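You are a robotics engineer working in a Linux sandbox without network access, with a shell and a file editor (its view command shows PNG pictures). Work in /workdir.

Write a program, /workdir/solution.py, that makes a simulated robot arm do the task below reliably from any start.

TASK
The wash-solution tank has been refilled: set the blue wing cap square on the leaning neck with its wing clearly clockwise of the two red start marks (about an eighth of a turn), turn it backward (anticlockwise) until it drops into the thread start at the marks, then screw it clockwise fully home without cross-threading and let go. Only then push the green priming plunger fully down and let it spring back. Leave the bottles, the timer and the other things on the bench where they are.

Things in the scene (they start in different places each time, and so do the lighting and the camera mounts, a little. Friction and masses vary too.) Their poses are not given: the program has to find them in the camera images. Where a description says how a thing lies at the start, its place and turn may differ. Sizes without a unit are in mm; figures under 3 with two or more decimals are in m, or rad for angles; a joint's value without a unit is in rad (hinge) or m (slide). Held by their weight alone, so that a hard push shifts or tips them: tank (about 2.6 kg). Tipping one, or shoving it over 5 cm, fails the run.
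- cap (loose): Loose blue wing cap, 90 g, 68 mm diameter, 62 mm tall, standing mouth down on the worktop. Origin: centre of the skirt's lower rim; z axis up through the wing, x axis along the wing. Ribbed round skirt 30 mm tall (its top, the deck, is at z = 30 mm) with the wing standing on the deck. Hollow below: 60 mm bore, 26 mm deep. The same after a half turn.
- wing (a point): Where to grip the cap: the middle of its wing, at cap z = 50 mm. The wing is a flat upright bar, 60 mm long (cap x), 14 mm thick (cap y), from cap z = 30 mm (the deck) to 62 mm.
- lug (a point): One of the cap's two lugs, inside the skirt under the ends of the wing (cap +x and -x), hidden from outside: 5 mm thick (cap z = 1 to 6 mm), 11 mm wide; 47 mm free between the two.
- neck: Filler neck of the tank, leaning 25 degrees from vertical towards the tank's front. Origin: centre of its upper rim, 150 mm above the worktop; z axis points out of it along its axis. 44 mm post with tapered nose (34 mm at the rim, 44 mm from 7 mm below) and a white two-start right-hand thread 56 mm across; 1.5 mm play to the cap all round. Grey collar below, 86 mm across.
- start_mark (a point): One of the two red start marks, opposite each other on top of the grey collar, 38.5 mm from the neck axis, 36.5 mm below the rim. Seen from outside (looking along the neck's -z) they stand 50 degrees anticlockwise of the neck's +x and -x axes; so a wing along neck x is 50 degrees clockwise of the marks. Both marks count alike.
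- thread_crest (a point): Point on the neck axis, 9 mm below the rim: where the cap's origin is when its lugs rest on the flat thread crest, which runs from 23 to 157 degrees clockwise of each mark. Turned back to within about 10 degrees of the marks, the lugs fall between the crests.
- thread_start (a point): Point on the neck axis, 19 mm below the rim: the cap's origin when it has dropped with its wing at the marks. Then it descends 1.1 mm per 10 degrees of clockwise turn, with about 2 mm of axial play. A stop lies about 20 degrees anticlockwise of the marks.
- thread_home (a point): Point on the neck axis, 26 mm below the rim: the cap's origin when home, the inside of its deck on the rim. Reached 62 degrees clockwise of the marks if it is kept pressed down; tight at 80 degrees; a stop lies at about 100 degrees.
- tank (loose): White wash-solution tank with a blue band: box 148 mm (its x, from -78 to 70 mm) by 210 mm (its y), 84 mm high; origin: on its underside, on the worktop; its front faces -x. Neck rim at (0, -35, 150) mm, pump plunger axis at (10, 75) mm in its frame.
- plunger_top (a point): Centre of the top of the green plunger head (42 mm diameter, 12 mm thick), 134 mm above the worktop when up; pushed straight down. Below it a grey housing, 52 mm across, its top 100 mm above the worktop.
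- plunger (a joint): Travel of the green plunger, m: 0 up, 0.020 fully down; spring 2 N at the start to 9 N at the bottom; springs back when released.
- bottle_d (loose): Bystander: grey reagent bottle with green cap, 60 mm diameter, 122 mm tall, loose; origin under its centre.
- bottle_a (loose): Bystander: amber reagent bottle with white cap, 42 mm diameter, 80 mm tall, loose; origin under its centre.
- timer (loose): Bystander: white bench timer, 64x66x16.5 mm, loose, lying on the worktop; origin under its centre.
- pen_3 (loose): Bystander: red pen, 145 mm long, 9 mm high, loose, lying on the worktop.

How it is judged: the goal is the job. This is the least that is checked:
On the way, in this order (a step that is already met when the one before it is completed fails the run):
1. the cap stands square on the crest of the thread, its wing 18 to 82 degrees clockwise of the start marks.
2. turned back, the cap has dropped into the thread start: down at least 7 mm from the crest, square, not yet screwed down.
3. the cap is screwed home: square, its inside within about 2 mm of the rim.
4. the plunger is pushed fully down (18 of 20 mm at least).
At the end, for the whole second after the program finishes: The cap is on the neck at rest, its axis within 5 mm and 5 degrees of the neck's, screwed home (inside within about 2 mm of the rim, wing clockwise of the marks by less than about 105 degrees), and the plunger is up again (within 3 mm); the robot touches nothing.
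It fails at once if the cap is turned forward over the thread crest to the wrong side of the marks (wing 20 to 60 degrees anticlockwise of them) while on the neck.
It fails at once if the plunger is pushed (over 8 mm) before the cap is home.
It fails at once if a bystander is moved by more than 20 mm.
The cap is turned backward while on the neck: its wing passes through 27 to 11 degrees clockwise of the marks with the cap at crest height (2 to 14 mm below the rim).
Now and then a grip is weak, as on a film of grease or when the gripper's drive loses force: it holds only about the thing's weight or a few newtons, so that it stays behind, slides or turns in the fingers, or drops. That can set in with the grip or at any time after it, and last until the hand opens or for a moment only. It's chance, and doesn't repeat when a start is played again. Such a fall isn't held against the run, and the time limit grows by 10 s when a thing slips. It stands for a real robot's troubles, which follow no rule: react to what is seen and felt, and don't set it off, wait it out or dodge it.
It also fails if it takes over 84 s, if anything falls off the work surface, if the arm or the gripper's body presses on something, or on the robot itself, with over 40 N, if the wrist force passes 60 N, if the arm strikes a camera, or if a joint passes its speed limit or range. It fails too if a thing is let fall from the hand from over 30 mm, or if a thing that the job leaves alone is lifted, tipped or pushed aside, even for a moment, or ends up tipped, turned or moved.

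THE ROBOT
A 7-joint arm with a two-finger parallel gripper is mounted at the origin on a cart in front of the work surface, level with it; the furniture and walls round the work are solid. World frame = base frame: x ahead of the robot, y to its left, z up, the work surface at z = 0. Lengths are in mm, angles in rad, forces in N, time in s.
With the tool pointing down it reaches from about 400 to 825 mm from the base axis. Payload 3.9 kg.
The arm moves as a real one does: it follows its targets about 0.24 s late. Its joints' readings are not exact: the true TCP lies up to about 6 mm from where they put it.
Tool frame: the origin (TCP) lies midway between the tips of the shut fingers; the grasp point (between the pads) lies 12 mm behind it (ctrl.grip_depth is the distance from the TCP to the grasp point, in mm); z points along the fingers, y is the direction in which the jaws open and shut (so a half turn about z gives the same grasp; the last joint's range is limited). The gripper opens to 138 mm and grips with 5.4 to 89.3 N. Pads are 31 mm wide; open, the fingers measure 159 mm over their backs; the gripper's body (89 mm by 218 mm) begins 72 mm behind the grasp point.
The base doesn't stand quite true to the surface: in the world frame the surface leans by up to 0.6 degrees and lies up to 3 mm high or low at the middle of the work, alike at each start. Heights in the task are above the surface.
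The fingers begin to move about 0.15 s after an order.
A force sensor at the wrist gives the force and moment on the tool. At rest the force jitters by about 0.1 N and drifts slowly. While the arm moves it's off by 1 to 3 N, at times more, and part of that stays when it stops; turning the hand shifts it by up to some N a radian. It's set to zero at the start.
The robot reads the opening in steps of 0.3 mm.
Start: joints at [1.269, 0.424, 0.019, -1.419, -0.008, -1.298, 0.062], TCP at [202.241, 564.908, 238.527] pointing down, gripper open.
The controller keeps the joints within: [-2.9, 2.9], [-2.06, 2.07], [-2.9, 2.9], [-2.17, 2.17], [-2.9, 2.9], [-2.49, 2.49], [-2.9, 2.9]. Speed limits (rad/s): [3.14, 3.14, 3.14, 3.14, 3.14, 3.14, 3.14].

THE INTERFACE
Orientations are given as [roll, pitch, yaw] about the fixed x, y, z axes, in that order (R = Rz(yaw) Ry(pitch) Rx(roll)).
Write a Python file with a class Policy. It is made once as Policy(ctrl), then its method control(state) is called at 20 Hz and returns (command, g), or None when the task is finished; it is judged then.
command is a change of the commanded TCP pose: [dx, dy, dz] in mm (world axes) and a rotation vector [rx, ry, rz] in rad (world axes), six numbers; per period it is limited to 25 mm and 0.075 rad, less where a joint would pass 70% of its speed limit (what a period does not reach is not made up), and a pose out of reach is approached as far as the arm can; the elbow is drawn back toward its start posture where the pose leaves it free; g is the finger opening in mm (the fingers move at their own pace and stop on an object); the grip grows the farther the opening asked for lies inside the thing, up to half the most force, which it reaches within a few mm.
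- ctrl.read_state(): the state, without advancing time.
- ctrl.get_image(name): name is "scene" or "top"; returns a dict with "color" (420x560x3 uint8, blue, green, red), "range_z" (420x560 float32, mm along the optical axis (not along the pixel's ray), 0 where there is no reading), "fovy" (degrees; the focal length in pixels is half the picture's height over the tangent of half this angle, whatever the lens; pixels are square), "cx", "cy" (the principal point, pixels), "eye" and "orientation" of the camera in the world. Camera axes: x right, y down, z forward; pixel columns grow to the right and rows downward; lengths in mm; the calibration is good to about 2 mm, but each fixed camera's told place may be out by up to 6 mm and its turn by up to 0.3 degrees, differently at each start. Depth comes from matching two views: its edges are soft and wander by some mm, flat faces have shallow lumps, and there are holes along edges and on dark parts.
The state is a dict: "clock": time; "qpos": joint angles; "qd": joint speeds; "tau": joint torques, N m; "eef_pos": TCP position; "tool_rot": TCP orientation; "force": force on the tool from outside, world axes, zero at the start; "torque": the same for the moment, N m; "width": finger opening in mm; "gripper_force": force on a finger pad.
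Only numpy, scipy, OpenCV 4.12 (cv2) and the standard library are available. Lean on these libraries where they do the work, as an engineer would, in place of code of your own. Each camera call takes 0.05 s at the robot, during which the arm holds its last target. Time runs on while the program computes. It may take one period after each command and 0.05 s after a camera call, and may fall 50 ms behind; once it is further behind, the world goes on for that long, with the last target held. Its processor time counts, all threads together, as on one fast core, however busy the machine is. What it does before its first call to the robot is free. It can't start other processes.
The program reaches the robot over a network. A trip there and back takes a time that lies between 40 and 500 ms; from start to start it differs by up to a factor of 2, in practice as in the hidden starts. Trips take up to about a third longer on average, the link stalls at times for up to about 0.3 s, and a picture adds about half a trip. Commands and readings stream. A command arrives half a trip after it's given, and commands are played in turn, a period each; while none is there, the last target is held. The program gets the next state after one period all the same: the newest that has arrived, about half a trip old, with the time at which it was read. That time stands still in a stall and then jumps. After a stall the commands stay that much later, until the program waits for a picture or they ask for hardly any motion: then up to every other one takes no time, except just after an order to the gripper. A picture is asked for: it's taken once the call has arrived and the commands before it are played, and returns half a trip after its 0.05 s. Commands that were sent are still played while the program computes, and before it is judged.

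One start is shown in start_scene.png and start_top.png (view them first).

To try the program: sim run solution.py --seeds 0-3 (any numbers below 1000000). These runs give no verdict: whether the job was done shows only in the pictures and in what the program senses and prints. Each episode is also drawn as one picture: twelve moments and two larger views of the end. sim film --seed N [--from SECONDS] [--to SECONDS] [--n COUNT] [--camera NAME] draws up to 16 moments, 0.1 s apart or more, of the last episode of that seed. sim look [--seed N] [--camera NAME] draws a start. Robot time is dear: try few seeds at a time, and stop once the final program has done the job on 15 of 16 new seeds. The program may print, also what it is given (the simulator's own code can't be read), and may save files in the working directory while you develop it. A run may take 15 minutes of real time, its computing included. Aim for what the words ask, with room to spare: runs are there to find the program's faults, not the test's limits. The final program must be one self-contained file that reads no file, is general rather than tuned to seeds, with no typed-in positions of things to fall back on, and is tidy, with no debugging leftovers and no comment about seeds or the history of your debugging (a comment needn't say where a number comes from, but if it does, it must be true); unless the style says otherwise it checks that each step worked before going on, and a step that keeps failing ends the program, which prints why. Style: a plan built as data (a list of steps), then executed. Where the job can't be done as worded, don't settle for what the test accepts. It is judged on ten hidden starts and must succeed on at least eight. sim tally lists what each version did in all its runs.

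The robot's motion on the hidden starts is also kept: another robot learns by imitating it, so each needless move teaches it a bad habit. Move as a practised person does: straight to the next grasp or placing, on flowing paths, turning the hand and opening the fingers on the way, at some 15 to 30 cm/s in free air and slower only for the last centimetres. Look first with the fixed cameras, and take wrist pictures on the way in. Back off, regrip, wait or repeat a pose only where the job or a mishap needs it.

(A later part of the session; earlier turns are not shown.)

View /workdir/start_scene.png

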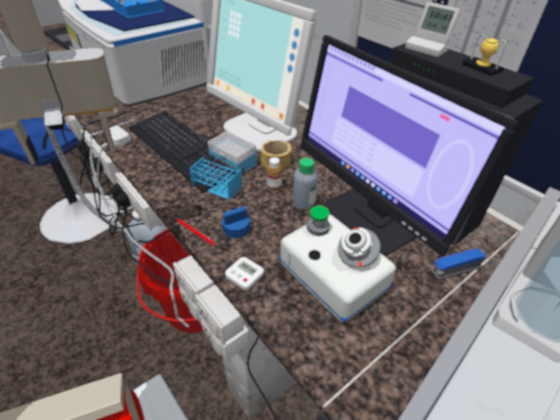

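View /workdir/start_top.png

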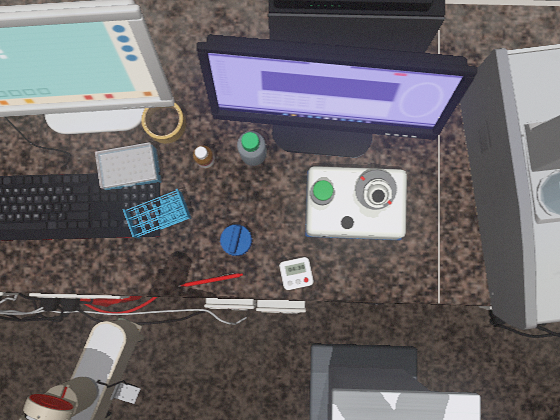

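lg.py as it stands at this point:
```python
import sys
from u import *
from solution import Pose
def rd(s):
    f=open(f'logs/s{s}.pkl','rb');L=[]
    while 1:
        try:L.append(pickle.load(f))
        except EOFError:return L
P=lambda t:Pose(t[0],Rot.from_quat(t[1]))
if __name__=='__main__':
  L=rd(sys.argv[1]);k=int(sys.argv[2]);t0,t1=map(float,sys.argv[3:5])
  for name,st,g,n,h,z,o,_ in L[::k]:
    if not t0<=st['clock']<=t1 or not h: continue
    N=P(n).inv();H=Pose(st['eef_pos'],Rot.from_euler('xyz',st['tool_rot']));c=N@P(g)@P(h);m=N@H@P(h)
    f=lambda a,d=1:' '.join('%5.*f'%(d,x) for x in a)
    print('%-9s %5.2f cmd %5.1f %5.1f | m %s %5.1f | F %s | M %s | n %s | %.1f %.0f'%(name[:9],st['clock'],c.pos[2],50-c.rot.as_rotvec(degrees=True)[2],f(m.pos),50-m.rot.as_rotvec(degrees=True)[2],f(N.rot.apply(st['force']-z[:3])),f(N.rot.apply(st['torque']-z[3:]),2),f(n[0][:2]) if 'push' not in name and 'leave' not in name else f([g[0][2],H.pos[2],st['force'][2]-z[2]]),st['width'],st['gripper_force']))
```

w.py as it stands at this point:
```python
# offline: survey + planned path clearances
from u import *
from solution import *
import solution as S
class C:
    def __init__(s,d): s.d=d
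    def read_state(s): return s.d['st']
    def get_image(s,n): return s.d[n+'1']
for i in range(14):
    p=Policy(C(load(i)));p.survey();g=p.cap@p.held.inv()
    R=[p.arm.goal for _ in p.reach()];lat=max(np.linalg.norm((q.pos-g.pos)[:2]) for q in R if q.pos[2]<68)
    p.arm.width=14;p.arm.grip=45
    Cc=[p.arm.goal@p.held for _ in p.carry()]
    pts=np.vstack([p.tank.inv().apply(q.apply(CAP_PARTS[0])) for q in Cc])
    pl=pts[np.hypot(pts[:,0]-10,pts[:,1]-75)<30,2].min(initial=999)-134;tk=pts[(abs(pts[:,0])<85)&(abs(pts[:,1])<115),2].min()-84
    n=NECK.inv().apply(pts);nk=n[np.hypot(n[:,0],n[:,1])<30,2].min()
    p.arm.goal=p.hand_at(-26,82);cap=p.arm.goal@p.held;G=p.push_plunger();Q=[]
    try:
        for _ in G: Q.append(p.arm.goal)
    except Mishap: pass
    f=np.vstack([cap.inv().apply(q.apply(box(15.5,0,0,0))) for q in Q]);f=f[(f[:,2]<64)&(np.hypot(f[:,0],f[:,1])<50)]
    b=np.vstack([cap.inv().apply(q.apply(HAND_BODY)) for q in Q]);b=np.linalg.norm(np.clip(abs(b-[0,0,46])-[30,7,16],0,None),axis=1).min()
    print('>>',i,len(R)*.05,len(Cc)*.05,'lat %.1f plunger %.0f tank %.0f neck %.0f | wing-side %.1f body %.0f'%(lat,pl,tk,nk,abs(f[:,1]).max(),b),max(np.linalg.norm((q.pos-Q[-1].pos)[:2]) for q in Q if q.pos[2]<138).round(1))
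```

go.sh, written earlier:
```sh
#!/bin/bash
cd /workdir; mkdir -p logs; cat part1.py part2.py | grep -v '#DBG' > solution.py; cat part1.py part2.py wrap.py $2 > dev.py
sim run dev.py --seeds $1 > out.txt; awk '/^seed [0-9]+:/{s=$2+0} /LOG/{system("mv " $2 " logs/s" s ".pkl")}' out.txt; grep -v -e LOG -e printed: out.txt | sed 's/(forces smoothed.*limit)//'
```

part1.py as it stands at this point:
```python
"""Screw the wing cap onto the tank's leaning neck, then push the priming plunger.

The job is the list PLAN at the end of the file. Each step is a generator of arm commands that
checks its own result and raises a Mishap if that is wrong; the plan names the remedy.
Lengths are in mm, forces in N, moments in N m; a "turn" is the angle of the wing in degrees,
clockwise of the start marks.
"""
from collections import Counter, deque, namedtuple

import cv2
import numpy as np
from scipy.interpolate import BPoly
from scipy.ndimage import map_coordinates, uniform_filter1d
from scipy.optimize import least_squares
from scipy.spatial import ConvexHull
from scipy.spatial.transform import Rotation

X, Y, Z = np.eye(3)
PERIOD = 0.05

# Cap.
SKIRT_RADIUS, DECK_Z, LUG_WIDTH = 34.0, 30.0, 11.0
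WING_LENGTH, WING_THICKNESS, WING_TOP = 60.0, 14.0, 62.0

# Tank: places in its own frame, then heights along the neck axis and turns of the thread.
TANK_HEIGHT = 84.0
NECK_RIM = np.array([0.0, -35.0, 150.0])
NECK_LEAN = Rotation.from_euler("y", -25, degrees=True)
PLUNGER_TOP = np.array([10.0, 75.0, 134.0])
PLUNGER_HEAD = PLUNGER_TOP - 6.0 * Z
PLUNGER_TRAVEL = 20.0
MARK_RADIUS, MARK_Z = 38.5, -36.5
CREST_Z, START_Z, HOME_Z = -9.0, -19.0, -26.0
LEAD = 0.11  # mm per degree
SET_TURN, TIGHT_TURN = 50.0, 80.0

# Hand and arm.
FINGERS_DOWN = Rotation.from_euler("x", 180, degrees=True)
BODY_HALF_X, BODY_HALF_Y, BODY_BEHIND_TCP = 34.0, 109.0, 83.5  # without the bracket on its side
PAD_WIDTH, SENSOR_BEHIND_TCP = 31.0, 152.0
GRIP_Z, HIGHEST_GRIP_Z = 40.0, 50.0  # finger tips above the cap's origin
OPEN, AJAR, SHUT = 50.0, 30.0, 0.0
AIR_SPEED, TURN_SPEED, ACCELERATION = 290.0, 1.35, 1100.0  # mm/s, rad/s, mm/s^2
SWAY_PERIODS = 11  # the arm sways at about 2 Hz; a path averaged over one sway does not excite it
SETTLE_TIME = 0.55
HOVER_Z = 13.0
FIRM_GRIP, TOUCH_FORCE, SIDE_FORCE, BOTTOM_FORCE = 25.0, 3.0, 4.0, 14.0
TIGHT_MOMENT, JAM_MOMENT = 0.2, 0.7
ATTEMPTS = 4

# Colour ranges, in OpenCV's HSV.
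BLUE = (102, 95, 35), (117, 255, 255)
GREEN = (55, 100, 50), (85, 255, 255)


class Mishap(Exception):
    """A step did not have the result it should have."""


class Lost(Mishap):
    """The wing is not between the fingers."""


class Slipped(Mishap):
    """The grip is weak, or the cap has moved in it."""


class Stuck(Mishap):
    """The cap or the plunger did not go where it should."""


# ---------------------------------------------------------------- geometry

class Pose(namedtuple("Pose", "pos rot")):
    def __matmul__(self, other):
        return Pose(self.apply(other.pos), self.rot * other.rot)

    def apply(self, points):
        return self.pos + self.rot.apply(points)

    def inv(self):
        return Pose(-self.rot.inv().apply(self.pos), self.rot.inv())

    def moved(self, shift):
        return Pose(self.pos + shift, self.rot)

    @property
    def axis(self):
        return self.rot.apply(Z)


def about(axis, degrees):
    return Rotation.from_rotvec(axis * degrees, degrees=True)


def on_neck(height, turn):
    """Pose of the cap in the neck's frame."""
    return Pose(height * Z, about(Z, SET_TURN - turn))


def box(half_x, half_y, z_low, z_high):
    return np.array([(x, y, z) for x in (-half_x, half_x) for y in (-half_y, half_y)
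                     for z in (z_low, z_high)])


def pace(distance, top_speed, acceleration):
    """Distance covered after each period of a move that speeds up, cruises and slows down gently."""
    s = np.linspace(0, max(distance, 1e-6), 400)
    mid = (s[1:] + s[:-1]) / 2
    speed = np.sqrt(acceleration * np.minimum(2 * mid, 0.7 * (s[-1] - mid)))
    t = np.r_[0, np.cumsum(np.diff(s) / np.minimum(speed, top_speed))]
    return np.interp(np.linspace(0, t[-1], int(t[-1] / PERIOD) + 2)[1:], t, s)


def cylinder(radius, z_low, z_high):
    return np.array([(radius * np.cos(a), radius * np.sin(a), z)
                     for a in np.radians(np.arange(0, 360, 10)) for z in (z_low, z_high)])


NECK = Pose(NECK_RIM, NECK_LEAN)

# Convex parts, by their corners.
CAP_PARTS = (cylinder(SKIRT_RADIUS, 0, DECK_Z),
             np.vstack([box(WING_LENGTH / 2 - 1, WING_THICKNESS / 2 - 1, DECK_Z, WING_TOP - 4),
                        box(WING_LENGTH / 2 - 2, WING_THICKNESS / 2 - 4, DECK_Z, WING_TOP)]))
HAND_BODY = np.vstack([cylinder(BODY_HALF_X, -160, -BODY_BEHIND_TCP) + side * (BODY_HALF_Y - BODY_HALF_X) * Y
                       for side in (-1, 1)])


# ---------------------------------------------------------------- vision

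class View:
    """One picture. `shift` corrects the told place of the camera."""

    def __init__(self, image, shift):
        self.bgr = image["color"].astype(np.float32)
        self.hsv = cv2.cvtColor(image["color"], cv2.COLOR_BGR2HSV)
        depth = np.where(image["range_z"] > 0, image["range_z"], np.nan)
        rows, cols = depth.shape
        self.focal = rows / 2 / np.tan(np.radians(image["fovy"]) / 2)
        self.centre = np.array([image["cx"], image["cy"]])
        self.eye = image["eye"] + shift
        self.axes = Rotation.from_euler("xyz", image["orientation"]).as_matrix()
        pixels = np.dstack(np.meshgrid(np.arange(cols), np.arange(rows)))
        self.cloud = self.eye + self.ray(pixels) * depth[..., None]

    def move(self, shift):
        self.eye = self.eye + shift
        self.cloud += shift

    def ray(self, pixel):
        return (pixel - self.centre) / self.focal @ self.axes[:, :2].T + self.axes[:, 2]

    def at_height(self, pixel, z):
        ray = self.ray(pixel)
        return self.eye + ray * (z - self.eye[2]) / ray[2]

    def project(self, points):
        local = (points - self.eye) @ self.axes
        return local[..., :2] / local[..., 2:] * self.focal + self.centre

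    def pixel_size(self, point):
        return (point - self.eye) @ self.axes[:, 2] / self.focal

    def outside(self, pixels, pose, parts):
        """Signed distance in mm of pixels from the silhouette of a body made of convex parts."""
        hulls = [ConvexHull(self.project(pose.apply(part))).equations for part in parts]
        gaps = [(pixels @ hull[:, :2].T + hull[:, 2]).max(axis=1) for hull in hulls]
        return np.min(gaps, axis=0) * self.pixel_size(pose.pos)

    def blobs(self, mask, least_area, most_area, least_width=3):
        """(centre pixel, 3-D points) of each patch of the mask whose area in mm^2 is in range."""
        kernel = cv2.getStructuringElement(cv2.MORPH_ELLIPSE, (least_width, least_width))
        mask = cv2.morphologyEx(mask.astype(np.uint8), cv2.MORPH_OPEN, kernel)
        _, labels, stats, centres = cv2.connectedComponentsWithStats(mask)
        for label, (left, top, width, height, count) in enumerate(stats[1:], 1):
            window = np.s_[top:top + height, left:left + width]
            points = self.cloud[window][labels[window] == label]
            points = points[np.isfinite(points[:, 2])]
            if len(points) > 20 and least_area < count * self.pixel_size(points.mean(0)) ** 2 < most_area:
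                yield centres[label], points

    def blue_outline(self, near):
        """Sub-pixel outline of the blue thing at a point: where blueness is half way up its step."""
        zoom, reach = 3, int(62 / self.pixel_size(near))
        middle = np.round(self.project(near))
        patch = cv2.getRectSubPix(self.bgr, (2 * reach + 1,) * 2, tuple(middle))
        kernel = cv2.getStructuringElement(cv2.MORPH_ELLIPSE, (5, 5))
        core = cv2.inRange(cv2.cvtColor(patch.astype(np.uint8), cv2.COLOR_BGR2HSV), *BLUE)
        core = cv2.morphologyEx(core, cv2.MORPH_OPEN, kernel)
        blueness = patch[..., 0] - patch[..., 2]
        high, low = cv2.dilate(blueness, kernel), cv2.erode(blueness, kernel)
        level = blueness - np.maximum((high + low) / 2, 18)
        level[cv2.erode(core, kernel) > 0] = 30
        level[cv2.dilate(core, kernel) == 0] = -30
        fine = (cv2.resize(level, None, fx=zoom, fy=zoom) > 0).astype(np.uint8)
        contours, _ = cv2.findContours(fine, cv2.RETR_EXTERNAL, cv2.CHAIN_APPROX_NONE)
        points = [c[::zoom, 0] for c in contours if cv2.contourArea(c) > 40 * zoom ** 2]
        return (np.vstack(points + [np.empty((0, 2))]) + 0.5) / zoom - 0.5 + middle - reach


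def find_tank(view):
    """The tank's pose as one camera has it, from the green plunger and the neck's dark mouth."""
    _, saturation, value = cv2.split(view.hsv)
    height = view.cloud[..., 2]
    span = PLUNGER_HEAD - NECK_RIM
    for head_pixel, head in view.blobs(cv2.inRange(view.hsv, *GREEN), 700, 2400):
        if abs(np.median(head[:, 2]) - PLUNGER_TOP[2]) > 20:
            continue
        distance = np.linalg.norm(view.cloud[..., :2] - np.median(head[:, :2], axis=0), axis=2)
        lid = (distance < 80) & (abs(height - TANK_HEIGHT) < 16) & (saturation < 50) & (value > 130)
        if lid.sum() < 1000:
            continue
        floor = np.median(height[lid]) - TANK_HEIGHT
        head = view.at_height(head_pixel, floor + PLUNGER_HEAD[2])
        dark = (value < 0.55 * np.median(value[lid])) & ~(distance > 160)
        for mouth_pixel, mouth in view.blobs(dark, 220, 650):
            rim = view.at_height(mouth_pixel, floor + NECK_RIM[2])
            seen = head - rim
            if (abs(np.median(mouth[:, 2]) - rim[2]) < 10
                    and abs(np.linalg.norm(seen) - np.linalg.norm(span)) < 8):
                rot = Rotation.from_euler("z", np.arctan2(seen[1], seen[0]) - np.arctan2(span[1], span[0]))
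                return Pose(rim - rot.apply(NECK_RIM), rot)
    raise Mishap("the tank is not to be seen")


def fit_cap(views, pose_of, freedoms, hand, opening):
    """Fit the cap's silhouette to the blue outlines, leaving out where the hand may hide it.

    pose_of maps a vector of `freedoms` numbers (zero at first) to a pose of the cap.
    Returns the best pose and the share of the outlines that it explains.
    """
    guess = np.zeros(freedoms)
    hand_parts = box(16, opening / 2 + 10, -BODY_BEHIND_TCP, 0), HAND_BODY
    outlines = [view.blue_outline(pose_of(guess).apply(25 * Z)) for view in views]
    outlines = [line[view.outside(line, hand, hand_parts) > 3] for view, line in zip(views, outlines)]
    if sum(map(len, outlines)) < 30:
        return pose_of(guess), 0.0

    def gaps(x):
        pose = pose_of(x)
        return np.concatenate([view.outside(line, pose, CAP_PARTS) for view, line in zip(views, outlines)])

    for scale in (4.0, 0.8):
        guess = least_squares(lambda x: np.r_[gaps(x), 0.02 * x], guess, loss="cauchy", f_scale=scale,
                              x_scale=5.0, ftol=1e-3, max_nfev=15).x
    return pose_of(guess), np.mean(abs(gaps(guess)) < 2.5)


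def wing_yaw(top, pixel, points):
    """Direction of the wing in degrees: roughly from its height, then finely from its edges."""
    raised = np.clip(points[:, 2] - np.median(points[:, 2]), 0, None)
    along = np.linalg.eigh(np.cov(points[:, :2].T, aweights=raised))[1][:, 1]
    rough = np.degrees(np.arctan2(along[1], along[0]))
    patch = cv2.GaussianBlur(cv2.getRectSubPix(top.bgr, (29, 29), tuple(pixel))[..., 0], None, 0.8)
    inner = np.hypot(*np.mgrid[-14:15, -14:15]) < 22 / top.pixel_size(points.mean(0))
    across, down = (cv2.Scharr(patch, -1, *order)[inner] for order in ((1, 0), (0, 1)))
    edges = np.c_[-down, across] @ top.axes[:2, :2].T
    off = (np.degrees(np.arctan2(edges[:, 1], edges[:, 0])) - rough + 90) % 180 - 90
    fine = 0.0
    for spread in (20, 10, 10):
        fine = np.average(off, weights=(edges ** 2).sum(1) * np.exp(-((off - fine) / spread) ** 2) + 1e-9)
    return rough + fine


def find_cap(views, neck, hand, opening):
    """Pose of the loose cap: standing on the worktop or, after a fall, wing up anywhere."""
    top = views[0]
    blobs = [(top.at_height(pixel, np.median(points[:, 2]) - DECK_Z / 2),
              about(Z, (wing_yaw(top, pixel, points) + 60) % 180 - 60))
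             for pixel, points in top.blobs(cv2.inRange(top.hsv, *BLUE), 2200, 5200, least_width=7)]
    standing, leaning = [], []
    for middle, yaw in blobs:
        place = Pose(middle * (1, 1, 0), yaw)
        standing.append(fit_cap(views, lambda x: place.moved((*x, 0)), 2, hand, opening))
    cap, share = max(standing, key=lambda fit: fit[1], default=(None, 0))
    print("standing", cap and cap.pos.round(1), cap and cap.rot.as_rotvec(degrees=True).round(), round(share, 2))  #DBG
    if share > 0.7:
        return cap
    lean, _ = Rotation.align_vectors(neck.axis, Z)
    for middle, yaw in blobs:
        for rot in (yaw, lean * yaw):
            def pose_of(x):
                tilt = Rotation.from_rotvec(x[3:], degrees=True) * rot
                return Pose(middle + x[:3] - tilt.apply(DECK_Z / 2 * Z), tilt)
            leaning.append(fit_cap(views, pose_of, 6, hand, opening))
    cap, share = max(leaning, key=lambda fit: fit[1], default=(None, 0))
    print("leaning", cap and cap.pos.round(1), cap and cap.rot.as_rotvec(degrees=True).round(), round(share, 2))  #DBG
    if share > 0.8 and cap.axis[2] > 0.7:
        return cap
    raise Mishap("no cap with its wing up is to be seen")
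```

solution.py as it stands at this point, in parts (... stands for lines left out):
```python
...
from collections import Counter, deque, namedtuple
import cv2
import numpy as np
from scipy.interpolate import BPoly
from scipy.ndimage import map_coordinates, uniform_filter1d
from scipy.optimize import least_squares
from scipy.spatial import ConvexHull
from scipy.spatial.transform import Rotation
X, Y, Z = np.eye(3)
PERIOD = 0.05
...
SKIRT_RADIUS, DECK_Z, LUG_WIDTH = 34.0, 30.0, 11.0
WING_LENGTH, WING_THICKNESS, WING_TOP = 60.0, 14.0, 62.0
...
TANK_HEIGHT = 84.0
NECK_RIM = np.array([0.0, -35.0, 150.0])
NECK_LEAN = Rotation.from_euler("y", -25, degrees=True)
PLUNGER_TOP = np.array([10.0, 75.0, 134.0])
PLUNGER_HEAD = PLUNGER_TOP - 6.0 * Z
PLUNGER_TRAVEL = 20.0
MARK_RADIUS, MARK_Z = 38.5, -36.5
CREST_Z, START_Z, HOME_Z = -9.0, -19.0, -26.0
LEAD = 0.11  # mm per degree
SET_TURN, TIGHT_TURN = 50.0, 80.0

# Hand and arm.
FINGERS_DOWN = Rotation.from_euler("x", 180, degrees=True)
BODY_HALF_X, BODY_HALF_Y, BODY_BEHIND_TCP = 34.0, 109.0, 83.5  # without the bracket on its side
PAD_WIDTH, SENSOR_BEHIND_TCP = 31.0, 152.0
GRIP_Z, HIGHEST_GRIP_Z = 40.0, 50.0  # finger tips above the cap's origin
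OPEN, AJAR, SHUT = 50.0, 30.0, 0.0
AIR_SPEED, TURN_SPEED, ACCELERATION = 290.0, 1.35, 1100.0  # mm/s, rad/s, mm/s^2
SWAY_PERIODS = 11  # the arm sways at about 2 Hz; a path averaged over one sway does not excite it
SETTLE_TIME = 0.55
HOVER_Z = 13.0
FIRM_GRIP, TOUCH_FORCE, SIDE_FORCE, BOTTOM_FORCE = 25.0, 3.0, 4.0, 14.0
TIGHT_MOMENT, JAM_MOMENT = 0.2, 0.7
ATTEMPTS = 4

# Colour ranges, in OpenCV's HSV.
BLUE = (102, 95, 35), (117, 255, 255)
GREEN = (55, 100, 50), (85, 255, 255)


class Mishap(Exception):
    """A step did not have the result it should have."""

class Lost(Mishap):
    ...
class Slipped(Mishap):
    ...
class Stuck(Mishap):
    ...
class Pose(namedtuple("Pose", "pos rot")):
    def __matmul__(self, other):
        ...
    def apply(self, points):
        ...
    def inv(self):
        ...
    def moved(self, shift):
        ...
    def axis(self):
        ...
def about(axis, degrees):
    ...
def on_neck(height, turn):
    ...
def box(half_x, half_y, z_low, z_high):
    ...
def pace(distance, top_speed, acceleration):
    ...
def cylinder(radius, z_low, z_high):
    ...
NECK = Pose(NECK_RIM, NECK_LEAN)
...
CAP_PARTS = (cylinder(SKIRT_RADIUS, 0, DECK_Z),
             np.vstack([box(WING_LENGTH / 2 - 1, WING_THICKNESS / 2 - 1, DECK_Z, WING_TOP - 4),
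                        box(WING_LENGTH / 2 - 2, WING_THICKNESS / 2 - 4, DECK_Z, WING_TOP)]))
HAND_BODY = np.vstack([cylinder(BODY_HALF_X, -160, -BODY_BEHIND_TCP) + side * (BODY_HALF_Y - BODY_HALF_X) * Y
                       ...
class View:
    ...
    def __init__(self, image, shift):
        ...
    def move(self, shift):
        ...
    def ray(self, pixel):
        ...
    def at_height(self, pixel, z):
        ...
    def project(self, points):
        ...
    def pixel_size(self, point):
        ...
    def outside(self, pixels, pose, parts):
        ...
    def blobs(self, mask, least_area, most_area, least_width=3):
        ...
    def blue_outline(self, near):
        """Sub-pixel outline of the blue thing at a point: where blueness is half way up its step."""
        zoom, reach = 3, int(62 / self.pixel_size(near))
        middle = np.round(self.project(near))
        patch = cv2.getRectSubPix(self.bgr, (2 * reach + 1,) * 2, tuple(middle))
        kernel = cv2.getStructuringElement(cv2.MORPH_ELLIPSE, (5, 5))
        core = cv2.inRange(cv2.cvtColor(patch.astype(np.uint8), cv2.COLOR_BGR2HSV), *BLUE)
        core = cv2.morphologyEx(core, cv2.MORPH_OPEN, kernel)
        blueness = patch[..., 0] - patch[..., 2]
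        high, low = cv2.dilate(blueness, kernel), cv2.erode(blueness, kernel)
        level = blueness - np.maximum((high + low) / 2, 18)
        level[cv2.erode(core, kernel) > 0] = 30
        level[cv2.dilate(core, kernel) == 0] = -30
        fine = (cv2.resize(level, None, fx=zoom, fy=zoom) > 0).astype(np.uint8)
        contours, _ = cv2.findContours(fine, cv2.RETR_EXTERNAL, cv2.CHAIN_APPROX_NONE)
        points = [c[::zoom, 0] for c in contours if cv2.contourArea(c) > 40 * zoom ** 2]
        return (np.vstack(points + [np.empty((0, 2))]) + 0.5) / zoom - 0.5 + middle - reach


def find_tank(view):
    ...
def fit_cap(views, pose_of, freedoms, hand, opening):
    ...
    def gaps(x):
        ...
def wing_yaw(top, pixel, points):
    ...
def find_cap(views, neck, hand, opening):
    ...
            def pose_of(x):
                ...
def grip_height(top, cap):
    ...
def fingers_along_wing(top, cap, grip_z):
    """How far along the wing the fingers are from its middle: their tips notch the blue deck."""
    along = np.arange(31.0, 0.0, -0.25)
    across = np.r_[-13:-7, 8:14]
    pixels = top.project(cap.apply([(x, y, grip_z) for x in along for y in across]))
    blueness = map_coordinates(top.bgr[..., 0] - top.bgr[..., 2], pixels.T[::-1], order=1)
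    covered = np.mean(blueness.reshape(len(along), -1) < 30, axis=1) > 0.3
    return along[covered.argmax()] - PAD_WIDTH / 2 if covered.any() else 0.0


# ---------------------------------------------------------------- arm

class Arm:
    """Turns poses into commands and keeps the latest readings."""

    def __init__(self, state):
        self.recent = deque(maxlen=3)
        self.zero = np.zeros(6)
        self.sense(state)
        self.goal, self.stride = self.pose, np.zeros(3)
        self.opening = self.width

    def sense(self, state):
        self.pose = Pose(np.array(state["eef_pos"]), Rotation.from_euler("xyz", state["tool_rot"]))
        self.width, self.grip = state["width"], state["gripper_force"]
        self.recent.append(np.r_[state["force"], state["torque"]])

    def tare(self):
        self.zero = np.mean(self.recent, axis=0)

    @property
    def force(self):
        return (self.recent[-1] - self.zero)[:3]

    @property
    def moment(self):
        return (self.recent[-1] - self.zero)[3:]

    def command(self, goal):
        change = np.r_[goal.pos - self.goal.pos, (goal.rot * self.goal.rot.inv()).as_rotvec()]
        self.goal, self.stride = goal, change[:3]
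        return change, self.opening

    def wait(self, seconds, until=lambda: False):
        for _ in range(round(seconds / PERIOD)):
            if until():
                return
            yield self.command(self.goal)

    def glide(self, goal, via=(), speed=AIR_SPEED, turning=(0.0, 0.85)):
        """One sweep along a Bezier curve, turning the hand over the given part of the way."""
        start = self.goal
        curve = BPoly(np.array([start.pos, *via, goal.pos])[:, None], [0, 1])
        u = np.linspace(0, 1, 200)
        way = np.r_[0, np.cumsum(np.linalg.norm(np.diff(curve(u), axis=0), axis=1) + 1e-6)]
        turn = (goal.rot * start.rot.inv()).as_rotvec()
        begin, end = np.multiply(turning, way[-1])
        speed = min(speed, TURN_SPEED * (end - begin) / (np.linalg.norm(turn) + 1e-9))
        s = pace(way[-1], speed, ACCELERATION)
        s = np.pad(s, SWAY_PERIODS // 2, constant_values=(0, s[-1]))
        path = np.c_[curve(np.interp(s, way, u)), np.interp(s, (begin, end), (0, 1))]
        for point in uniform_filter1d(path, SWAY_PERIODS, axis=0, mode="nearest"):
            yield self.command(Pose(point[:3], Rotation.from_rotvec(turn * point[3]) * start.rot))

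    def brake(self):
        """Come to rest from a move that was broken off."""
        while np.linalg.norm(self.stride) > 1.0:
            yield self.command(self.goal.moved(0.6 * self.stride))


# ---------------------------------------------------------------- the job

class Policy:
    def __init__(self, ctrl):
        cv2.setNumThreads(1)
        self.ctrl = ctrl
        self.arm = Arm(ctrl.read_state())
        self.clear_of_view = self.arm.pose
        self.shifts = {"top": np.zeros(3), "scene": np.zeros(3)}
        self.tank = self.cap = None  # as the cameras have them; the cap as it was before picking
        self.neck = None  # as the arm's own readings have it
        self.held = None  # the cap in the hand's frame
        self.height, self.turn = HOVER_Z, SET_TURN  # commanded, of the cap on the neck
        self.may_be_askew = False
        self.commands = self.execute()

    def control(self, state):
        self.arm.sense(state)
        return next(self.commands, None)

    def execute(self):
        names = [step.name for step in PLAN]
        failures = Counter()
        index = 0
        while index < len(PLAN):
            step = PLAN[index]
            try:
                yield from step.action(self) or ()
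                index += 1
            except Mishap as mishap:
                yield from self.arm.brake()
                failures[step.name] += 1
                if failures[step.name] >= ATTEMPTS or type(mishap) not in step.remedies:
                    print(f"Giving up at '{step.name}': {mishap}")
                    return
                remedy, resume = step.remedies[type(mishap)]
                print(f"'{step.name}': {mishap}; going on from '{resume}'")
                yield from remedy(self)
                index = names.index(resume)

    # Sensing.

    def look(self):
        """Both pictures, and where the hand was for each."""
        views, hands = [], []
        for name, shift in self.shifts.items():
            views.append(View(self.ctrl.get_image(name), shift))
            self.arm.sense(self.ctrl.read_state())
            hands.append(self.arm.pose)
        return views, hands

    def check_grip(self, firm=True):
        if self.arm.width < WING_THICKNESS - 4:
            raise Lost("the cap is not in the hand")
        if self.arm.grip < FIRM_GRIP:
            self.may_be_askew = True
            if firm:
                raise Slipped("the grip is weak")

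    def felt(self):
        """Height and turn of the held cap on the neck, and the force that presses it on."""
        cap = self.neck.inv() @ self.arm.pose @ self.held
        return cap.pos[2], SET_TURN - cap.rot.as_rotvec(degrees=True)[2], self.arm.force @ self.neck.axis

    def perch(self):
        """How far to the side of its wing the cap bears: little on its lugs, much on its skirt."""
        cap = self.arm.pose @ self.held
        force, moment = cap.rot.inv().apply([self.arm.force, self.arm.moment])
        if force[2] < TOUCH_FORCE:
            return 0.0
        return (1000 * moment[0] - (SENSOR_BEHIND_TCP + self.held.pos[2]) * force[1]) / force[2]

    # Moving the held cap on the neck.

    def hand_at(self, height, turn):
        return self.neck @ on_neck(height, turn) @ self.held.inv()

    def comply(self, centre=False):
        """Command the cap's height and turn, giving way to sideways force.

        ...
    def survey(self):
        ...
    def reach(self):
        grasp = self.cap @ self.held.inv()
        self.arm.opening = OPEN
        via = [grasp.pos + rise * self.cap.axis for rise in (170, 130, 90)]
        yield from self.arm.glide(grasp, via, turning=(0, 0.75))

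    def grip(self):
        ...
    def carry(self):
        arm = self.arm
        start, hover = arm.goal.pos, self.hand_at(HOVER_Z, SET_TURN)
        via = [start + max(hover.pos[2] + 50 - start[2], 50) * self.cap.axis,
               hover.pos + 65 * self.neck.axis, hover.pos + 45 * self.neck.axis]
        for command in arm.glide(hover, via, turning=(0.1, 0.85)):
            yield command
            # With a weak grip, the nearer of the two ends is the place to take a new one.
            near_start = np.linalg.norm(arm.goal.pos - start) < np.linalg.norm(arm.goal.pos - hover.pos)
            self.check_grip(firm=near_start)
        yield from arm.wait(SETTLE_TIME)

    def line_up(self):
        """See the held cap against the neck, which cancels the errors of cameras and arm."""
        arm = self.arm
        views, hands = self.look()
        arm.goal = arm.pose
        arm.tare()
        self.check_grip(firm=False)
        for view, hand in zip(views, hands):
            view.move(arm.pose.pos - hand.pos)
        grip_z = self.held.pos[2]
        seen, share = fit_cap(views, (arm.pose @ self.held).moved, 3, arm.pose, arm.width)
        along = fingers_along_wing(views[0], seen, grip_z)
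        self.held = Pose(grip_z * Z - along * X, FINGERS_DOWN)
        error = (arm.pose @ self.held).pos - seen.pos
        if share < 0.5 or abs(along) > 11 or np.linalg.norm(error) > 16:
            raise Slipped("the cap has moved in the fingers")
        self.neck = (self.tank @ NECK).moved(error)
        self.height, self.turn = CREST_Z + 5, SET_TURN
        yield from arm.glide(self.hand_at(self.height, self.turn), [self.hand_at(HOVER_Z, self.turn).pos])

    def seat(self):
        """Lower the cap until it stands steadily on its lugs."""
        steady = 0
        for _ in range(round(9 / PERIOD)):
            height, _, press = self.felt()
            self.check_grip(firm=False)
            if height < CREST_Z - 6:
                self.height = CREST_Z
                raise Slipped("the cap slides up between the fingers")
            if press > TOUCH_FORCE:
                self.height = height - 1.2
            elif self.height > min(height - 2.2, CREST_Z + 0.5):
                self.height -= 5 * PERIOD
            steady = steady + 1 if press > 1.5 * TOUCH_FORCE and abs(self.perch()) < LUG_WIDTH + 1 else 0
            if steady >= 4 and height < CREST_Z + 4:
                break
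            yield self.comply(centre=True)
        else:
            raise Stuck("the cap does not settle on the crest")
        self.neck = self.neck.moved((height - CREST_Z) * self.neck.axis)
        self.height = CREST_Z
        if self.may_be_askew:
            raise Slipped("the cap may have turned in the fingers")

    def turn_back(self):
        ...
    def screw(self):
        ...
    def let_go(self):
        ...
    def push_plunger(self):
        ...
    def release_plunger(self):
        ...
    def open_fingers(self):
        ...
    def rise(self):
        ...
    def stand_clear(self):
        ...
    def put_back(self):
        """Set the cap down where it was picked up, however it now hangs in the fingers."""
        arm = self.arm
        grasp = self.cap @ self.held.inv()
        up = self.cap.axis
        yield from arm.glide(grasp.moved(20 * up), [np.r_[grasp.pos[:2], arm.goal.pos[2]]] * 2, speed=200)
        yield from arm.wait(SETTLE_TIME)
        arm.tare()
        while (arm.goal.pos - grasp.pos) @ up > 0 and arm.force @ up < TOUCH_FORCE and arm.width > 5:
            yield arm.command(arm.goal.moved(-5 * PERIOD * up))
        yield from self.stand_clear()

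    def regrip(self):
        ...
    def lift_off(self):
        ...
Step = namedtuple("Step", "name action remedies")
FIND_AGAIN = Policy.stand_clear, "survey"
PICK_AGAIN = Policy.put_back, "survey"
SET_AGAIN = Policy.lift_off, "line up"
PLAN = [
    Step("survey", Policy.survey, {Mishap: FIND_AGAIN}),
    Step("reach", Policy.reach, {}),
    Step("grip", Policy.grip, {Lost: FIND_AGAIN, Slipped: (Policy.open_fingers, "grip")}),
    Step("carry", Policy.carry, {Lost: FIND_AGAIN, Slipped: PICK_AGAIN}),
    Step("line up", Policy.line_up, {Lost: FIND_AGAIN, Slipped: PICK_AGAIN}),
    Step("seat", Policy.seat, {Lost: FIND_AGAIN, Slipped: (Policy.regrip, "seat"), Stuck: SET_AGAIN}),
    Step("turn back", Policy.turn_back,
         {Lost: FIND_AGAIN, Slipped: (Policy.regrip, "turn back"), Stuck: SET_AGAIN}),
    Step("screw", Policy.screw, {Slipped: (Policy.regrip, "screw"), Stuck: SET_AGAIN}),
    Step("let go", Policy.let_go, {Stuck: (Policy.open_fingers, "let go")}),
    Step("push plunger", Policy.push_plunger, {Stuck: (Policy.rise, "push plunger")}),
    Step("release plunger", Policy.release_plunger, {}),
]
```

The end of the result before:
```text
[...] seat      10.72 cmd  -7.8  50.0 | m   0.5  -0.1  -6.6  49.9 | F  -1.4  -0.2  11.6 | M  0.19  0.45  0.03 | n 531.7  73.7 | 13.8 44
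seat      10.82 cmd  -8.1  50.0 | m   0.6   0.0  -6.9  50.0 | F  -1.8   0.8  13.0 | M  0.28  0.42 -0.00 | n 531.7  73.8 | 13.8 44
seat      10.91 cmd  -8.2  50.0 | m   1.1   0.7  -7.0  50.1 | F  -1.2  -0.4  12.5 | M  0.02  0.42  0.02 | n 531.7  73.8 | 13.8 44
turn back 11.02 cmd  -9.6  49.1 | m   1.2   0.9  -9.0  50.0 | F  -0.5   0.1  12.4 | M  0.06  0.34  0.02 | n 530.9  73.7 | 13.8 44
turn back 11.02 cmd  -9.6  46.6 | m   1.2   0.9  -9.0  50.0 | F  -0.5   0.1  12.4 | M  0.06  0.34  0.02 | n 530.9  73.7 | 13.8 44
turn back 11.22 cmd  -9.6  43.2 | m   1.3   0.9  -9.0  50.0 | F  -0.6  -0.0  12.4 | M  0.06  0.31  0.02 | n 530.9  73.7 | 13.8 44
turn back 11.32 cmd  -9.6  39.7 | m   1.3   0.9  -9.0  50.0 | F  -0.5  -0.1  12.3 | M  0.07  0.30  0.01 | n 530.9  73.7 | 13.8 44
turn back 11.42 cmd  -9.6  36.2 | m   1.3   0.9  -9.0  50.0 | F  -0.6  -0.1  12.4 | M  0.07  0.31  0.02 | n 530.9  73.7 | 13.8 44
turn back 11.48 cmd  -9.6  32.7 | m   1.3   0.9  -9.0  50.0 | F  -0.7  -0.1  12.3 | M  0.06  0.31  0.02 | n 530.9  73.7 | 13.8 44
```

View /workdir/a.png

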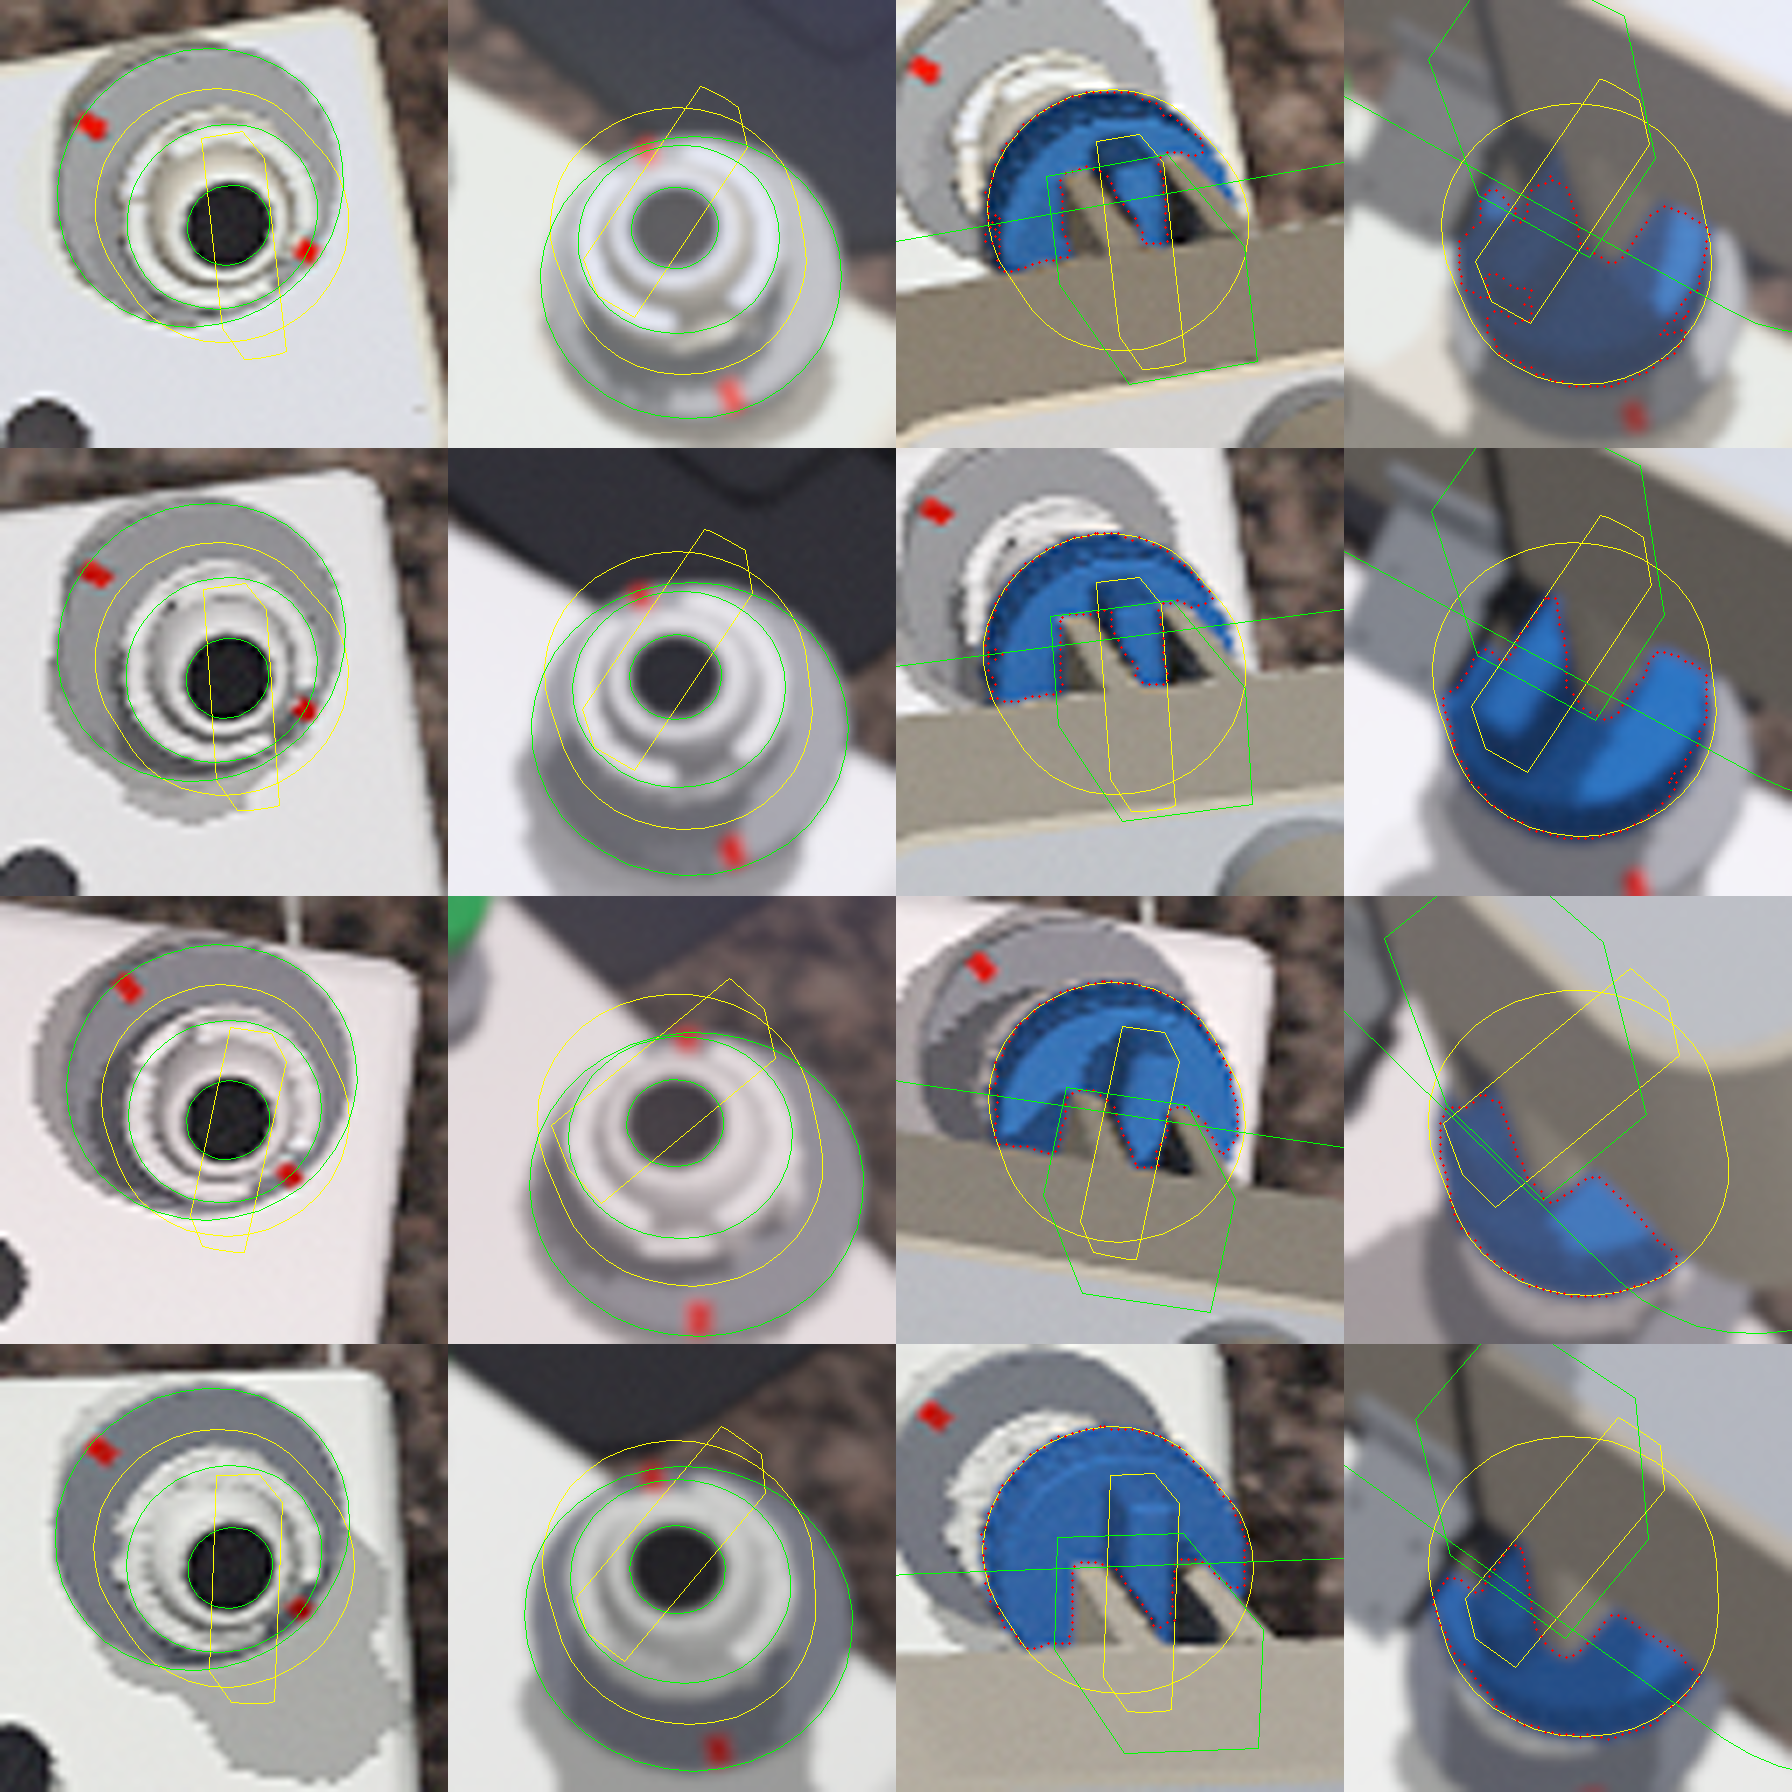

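```bash
cd /workdir; python3 - <<'E'
s=open('part1.py').read()
s=s.replace("BLUE = (102, 95, 35), (117, 255, 255)","BLUE = (102, 70, 40), (119, 255, 255)")
s=s.replace("np.maximum((high + low) / 2, 18)","np.clip((high + low) / 2, 18, 32)  # 32: half of blue in shade")
s=s.replace("OPEN, AJAR","ARM_BIAS = np.array([1.5, -5.0, 0.0])  # the fingers tend to arrive this far from where they are sent\nOPEN, AJAR")
open('part1.py','w').write(s)
s=open('part2.py').read()
s=s.replace('''    def hand_at(self''','''    def grasp(self):
        return (self.cap @ self.held.inv()).moved(-ARM_BIAS)

    def hand_at(self''').replace("    # Moving the held cap on the neck.","    # Poses of the hand, and moving the held cap on the neck.")
s=s.replace("grasp = self.cap @ self.held.inv()","grasp = self.grasp()")
s=s.replace("arm.goal.pos, self.hand_at(HOVER_Z, SET_TURN)","arm.goal.pos, self.hand_at(HOVER_Z, SET_TURN).moved(-ARM_BIAS)")
s=s.replace("abs(along) > 11","abs(along) > 12")
s=s.replace('''        self.neck = (self.tank @ NECK).moved(error)
        self.height, self.turn = CREST_Z + 5, SET_TURN''','''        # Cap and tank stood on the same worktop, which gives their heights better than the pictures
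        # do, unless these show that the cap has slid.
        slid = abs(error[2]) > 5
        if slid:
            self.may_be_askew = True
        else:
            error -= self.neck.axis * error[2] / self.neck.axis[2]
        self.neck = (self.tank @ NECK).moved(error)
        self.height, self.turn = CREST_Z + (8 if self.may_be_askew else 3.5), SET_TURN''')
s=s.replace('''"creep",''','''"ez", error[2].round(1), "creep",''')
s=s.replace("if steady >= 4 and height < CREST_Z + 4:","if steady >= 4 and height < CREST_Z + 6 and press > 0.88 * np.linalg.norm(self.arm.force):")
s=s.replace("range(round(9 / PERIOD))","range(round(7 / PERIOD))")
open('part2.py','w').write(s)
E
cat part1.py part2.py > solution.py
cat > w2.py <<'E'
import sys
from lg import *
from solution import *
class C:
    def __init__(s,ims): s.i=ims;s.st=ims[0][2]
    def read_state(s): return s.st
    def get_image(s,n): _,im,s.st=s.i.pop(0);return im
for s in sys.argv[1:]:
    p=Policy(C([i for l in rd(s) for i in l[-1]]));p.survey();next(p.line_up())
E
python3 w2.py 0 8 9 10 11 | grep -v ^neck; python3 w.py | grep standing
```

```text
standing [511.3 361.5   0. ] [ 0.  0. 20.] 0.92
sight 0.93 along 1.5 err [ 0.5  6.1 -2.6] ez -2.2 creep [ 0.   1.7 -0. ]
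standing [493.  320.6   0. ] [ -0.  -0. -52.] 0.99
sight 0.73 along 9.0 err [0.1 3.4 1. ] ez 0.9 creep [-0.3  2.6 -0. ]
standing [497.8 428.1   0. ] [ -0.  -0. -29.] 0.9
sight 0.93 along 6.75 err [-0.5  2.3 -3.8] ez -3.7 creep [-0.   0.7  0. ]
standing [466.2 303.6   0. ] [  0.   0. 113.] 0.98
sight 0.99 along -5.5 err [ 0.2  2.  -2.9] ez -2.5 creep [ 0.  -0.  -0.1]
standing [522.8 339.    0. ] [ 0.  0. 56.] 0.93
sight 0.93 along -8.25 err [ 6.5  4.3 -4.2] ez -1.1 creep [ 0.1  0.3 -0.1]
standing [456.9 359.8   0. ] [ -0.  -0. -43.] 0.92
standing [511.2 361.7   0. ] [ 0.  0. 20.] 0.92
standing [495.2 300.    0. ] [ -0.  -0. -37.] 0.99
standing [467.2 446.8   0. ] [ 0.  0. 28.] 0.9
standing [463.1 374.9   0. ] [ 0.  0. 25.] 0.94
standing [541.5 406.4   0. ] [ 0.  0. 49.] 0.96
standing [466.9 368.3   0. ] [-0. -0. -0.] 1.0
standing [452.7 431.3   0. ] [ -0.  -0. -29.] 0.77
standing [493.  320.6   0. ] [ -0.  -0. -52.] 0.99
standing [497.6 427.9   0. ] [ -0.  -0. -29.] 0.91
standing [466.3 303.7   0. ] [  0.   0. 112.] 0.98
standing [522.9 339.1   0. ] [ 0.  0. 56.] 0.93
standing [525.2 373.8   0. ] [ -0.  -0. -24.] 0.99
standing [452.7 441.1   0. ] [ 0.  0. 11.] 0.98
```

```bash
cd /workdir; sed -i 's/abs(gaps(guess)) < 2.5/abs(gaps(guess)) < 3.2/' part1.py; sed -i 's/abs(error\[2\]) > 5/abs(error[2]) > 6/' part2.py; ./go.sh 9-15 | grep -v drawn
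```

```text
seed 9: ran (39.16 s, 0.15 s of it while the program computed)
  peaks : {'wrist_N': 24.73, 'joint_speed': 0.36}
    standing [497.8 428.1   0. ] [ -0.  -0. -29.] 0.94
    neck [551.  58. 150.] 8.0 grip z 40.0
    'carry': the grip is weak; going on from 'survey'
       at 4.8333
    standing [499.8 430.8   0. ] [ -0.  -0. -30.] 0.9
    neck [551.  58. 150.] 8.0 grip z 40.0
    sight 0.96 along 2.75 err [-0.7  2.7 -4.6] ez -4.4 creep [-0.1  2.4  0. ]
    crest -8.9 moved [-0.7  2.7  0.3] 24.8833
    dropped 27.7
    tight h -25.9 turn 80.1 cmd 83.6 M 0.21 30.8417
    plunger 21.8 35.75
    head [2.1]
    Done: the cap is home and the plunger has been pushed.
seed 10: ran (24.43 s, 0.07 s of it while the program computed)
  peaks : {'wrist_N': 21.54, 'joint_speed': 0.43}
    standing [466.2 303.6   0. ] [  0.   0. 113.] 1.0
    neck [538. -10. 150.] -10.0 grip z 40.0
    sight 1.0 along 0.0 err [ 0.2  2.1 -2.7] ez -2.3 creep [ 0.   0.  -0.1]
    crest -8.4 moved [ 0.2  1.7 -0.1] 10.9167
    dropped 13.8167
    tight h -26.5 turn 76.5 cmd 80.9 M 0.20 16.5
    plunger 21.9 21.2167
    head [181.6   2. ]
    Done: the cap is home and the plunger has been pushed.
seed 11: ran (23.97 s, 0.07 s of it while the program computed)
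  peaks : {'wrist_N': 22.15, 'joint_speed': 0.29}
    standing [522.8 339.    0. ] [ 0.  0. 56.] 0.99
    neck [539.  -3. 150.] 2.0 grip z 44.93613670088678
    sight 0.93 along -4.75 err [ 6.3  4.7 -4.4] ez -1.4 creep [ 0. -0. -0.]
    crest -8.6 moved [ 6.3  4.4 -2.9] 10.4417
    dropped 13.2583
    tight h -26.5 turn 76.0 cmd 80.6 M 0.22 15.9083
    plunger 21.9 20.6667
    head [170.1   2. ]
    Done: the cap is home and the plunger has been pushed.
seed 12: ran (24.09 s, 0.07 s of it while the program computed)
  peaks : {'wrist_N': 21.19, 'joint_speed': 0.32}
    standing [525.2 373.8   0. ] [ -0.  -0. -24.] 1.0
    neck [522.  39. 150.] 8.0 grip z 40.0
    sight 0.92 along 2.75 err [ 0.7 -0.6 -2. ] ez -1.5 creep [-0.1  2.   0. ]
    crest -9.9 moved [ 0.7 -0.6 -0.3] 10.4417
    dropped 13.2
    tight h -26.2 turn 79.1 cmd 83.0 M 0.20 16.25
    plunger 21.9 20.9167
    head [0.7]
    Done: the cap is home and the plunger has been pushed.
seed 13: ran (27.01 s, 0.07 s of it while the program computed)
  peaks : {'wrist_N': 28.08, 'joint_speed': 0.32}
    standing [452.8 441.1   0. ] [ 0.  0. 11.] 1.0
    neck [579.   0. 150.] 4.0 grip z 40.0
    sight 0.95 along 3.75 err [ 0.8  2.7 -3.1] ez -2.5 creep [ 0.  -0.2 -0.1]
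    crest -8.4 moved [ 0.8  2.7 -0.4] 11.1917
    dropped 14.1
    tight h -26.1 turn 79.6 cmd 83.9 M 0.21 17.3
    plunger 21.6 23.5417
    head [157.7   1.4]
    Done: the cap is home and the plunger has been pushed.
seed 14: ran (26.53 s, 0.09 s of it while the program computed)
  peaks : {'wrist_N': 26.73, 'joint_speed': 0.26}
    standing [448.2 463.4   0. ] [ 0.  0. 92.] 0.82
    neck [569.  -0. 150.] 7.0 grip z 40.0
    sight 0.93 along 4.5 err [ 1.6 -1.7 -3.5] ez -2.5 creep [ 0.  -0.2 -0.3]
    crest -8.3 moved [ 1.6 -1.6 -0.8] 10.9583
    dropped 13.9917
    tight h -25.9 turn 79.5 cmd 82.7 M 0.20 17.0083
    plunger 21.7 23.15
    head [166.3   1.2]
    Done: the cap is home and the plunger has been pushed.
seed 15: ran (24.66 s, 0.08 s of it while the program computed)
  peaks : {'wrist_N': 21.76, 'joint_speed': 0.36}
    standing [476.5 378.    0. ] [ 0.  0. 64.] 0.89
    neck [558.  90. 150.] -2.0 grip z 40.0
    sight 0.89 along -1.25 err [ 1.1  5.  -5.3] ez -4.3 creep [ 0.1 -0.3 -0. ]
    crest -8.5 moved [ 1.1  3.9 -0.5] 10.8417
    dropped 13.8
    tight h -25.9 turn 79.4 cmd 82.7 M 0.20 16.7917
    plunger 21.5 21.4333
    head [2.5]
    Done: the cap is home and the plunger has been pushed.
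7 run
```

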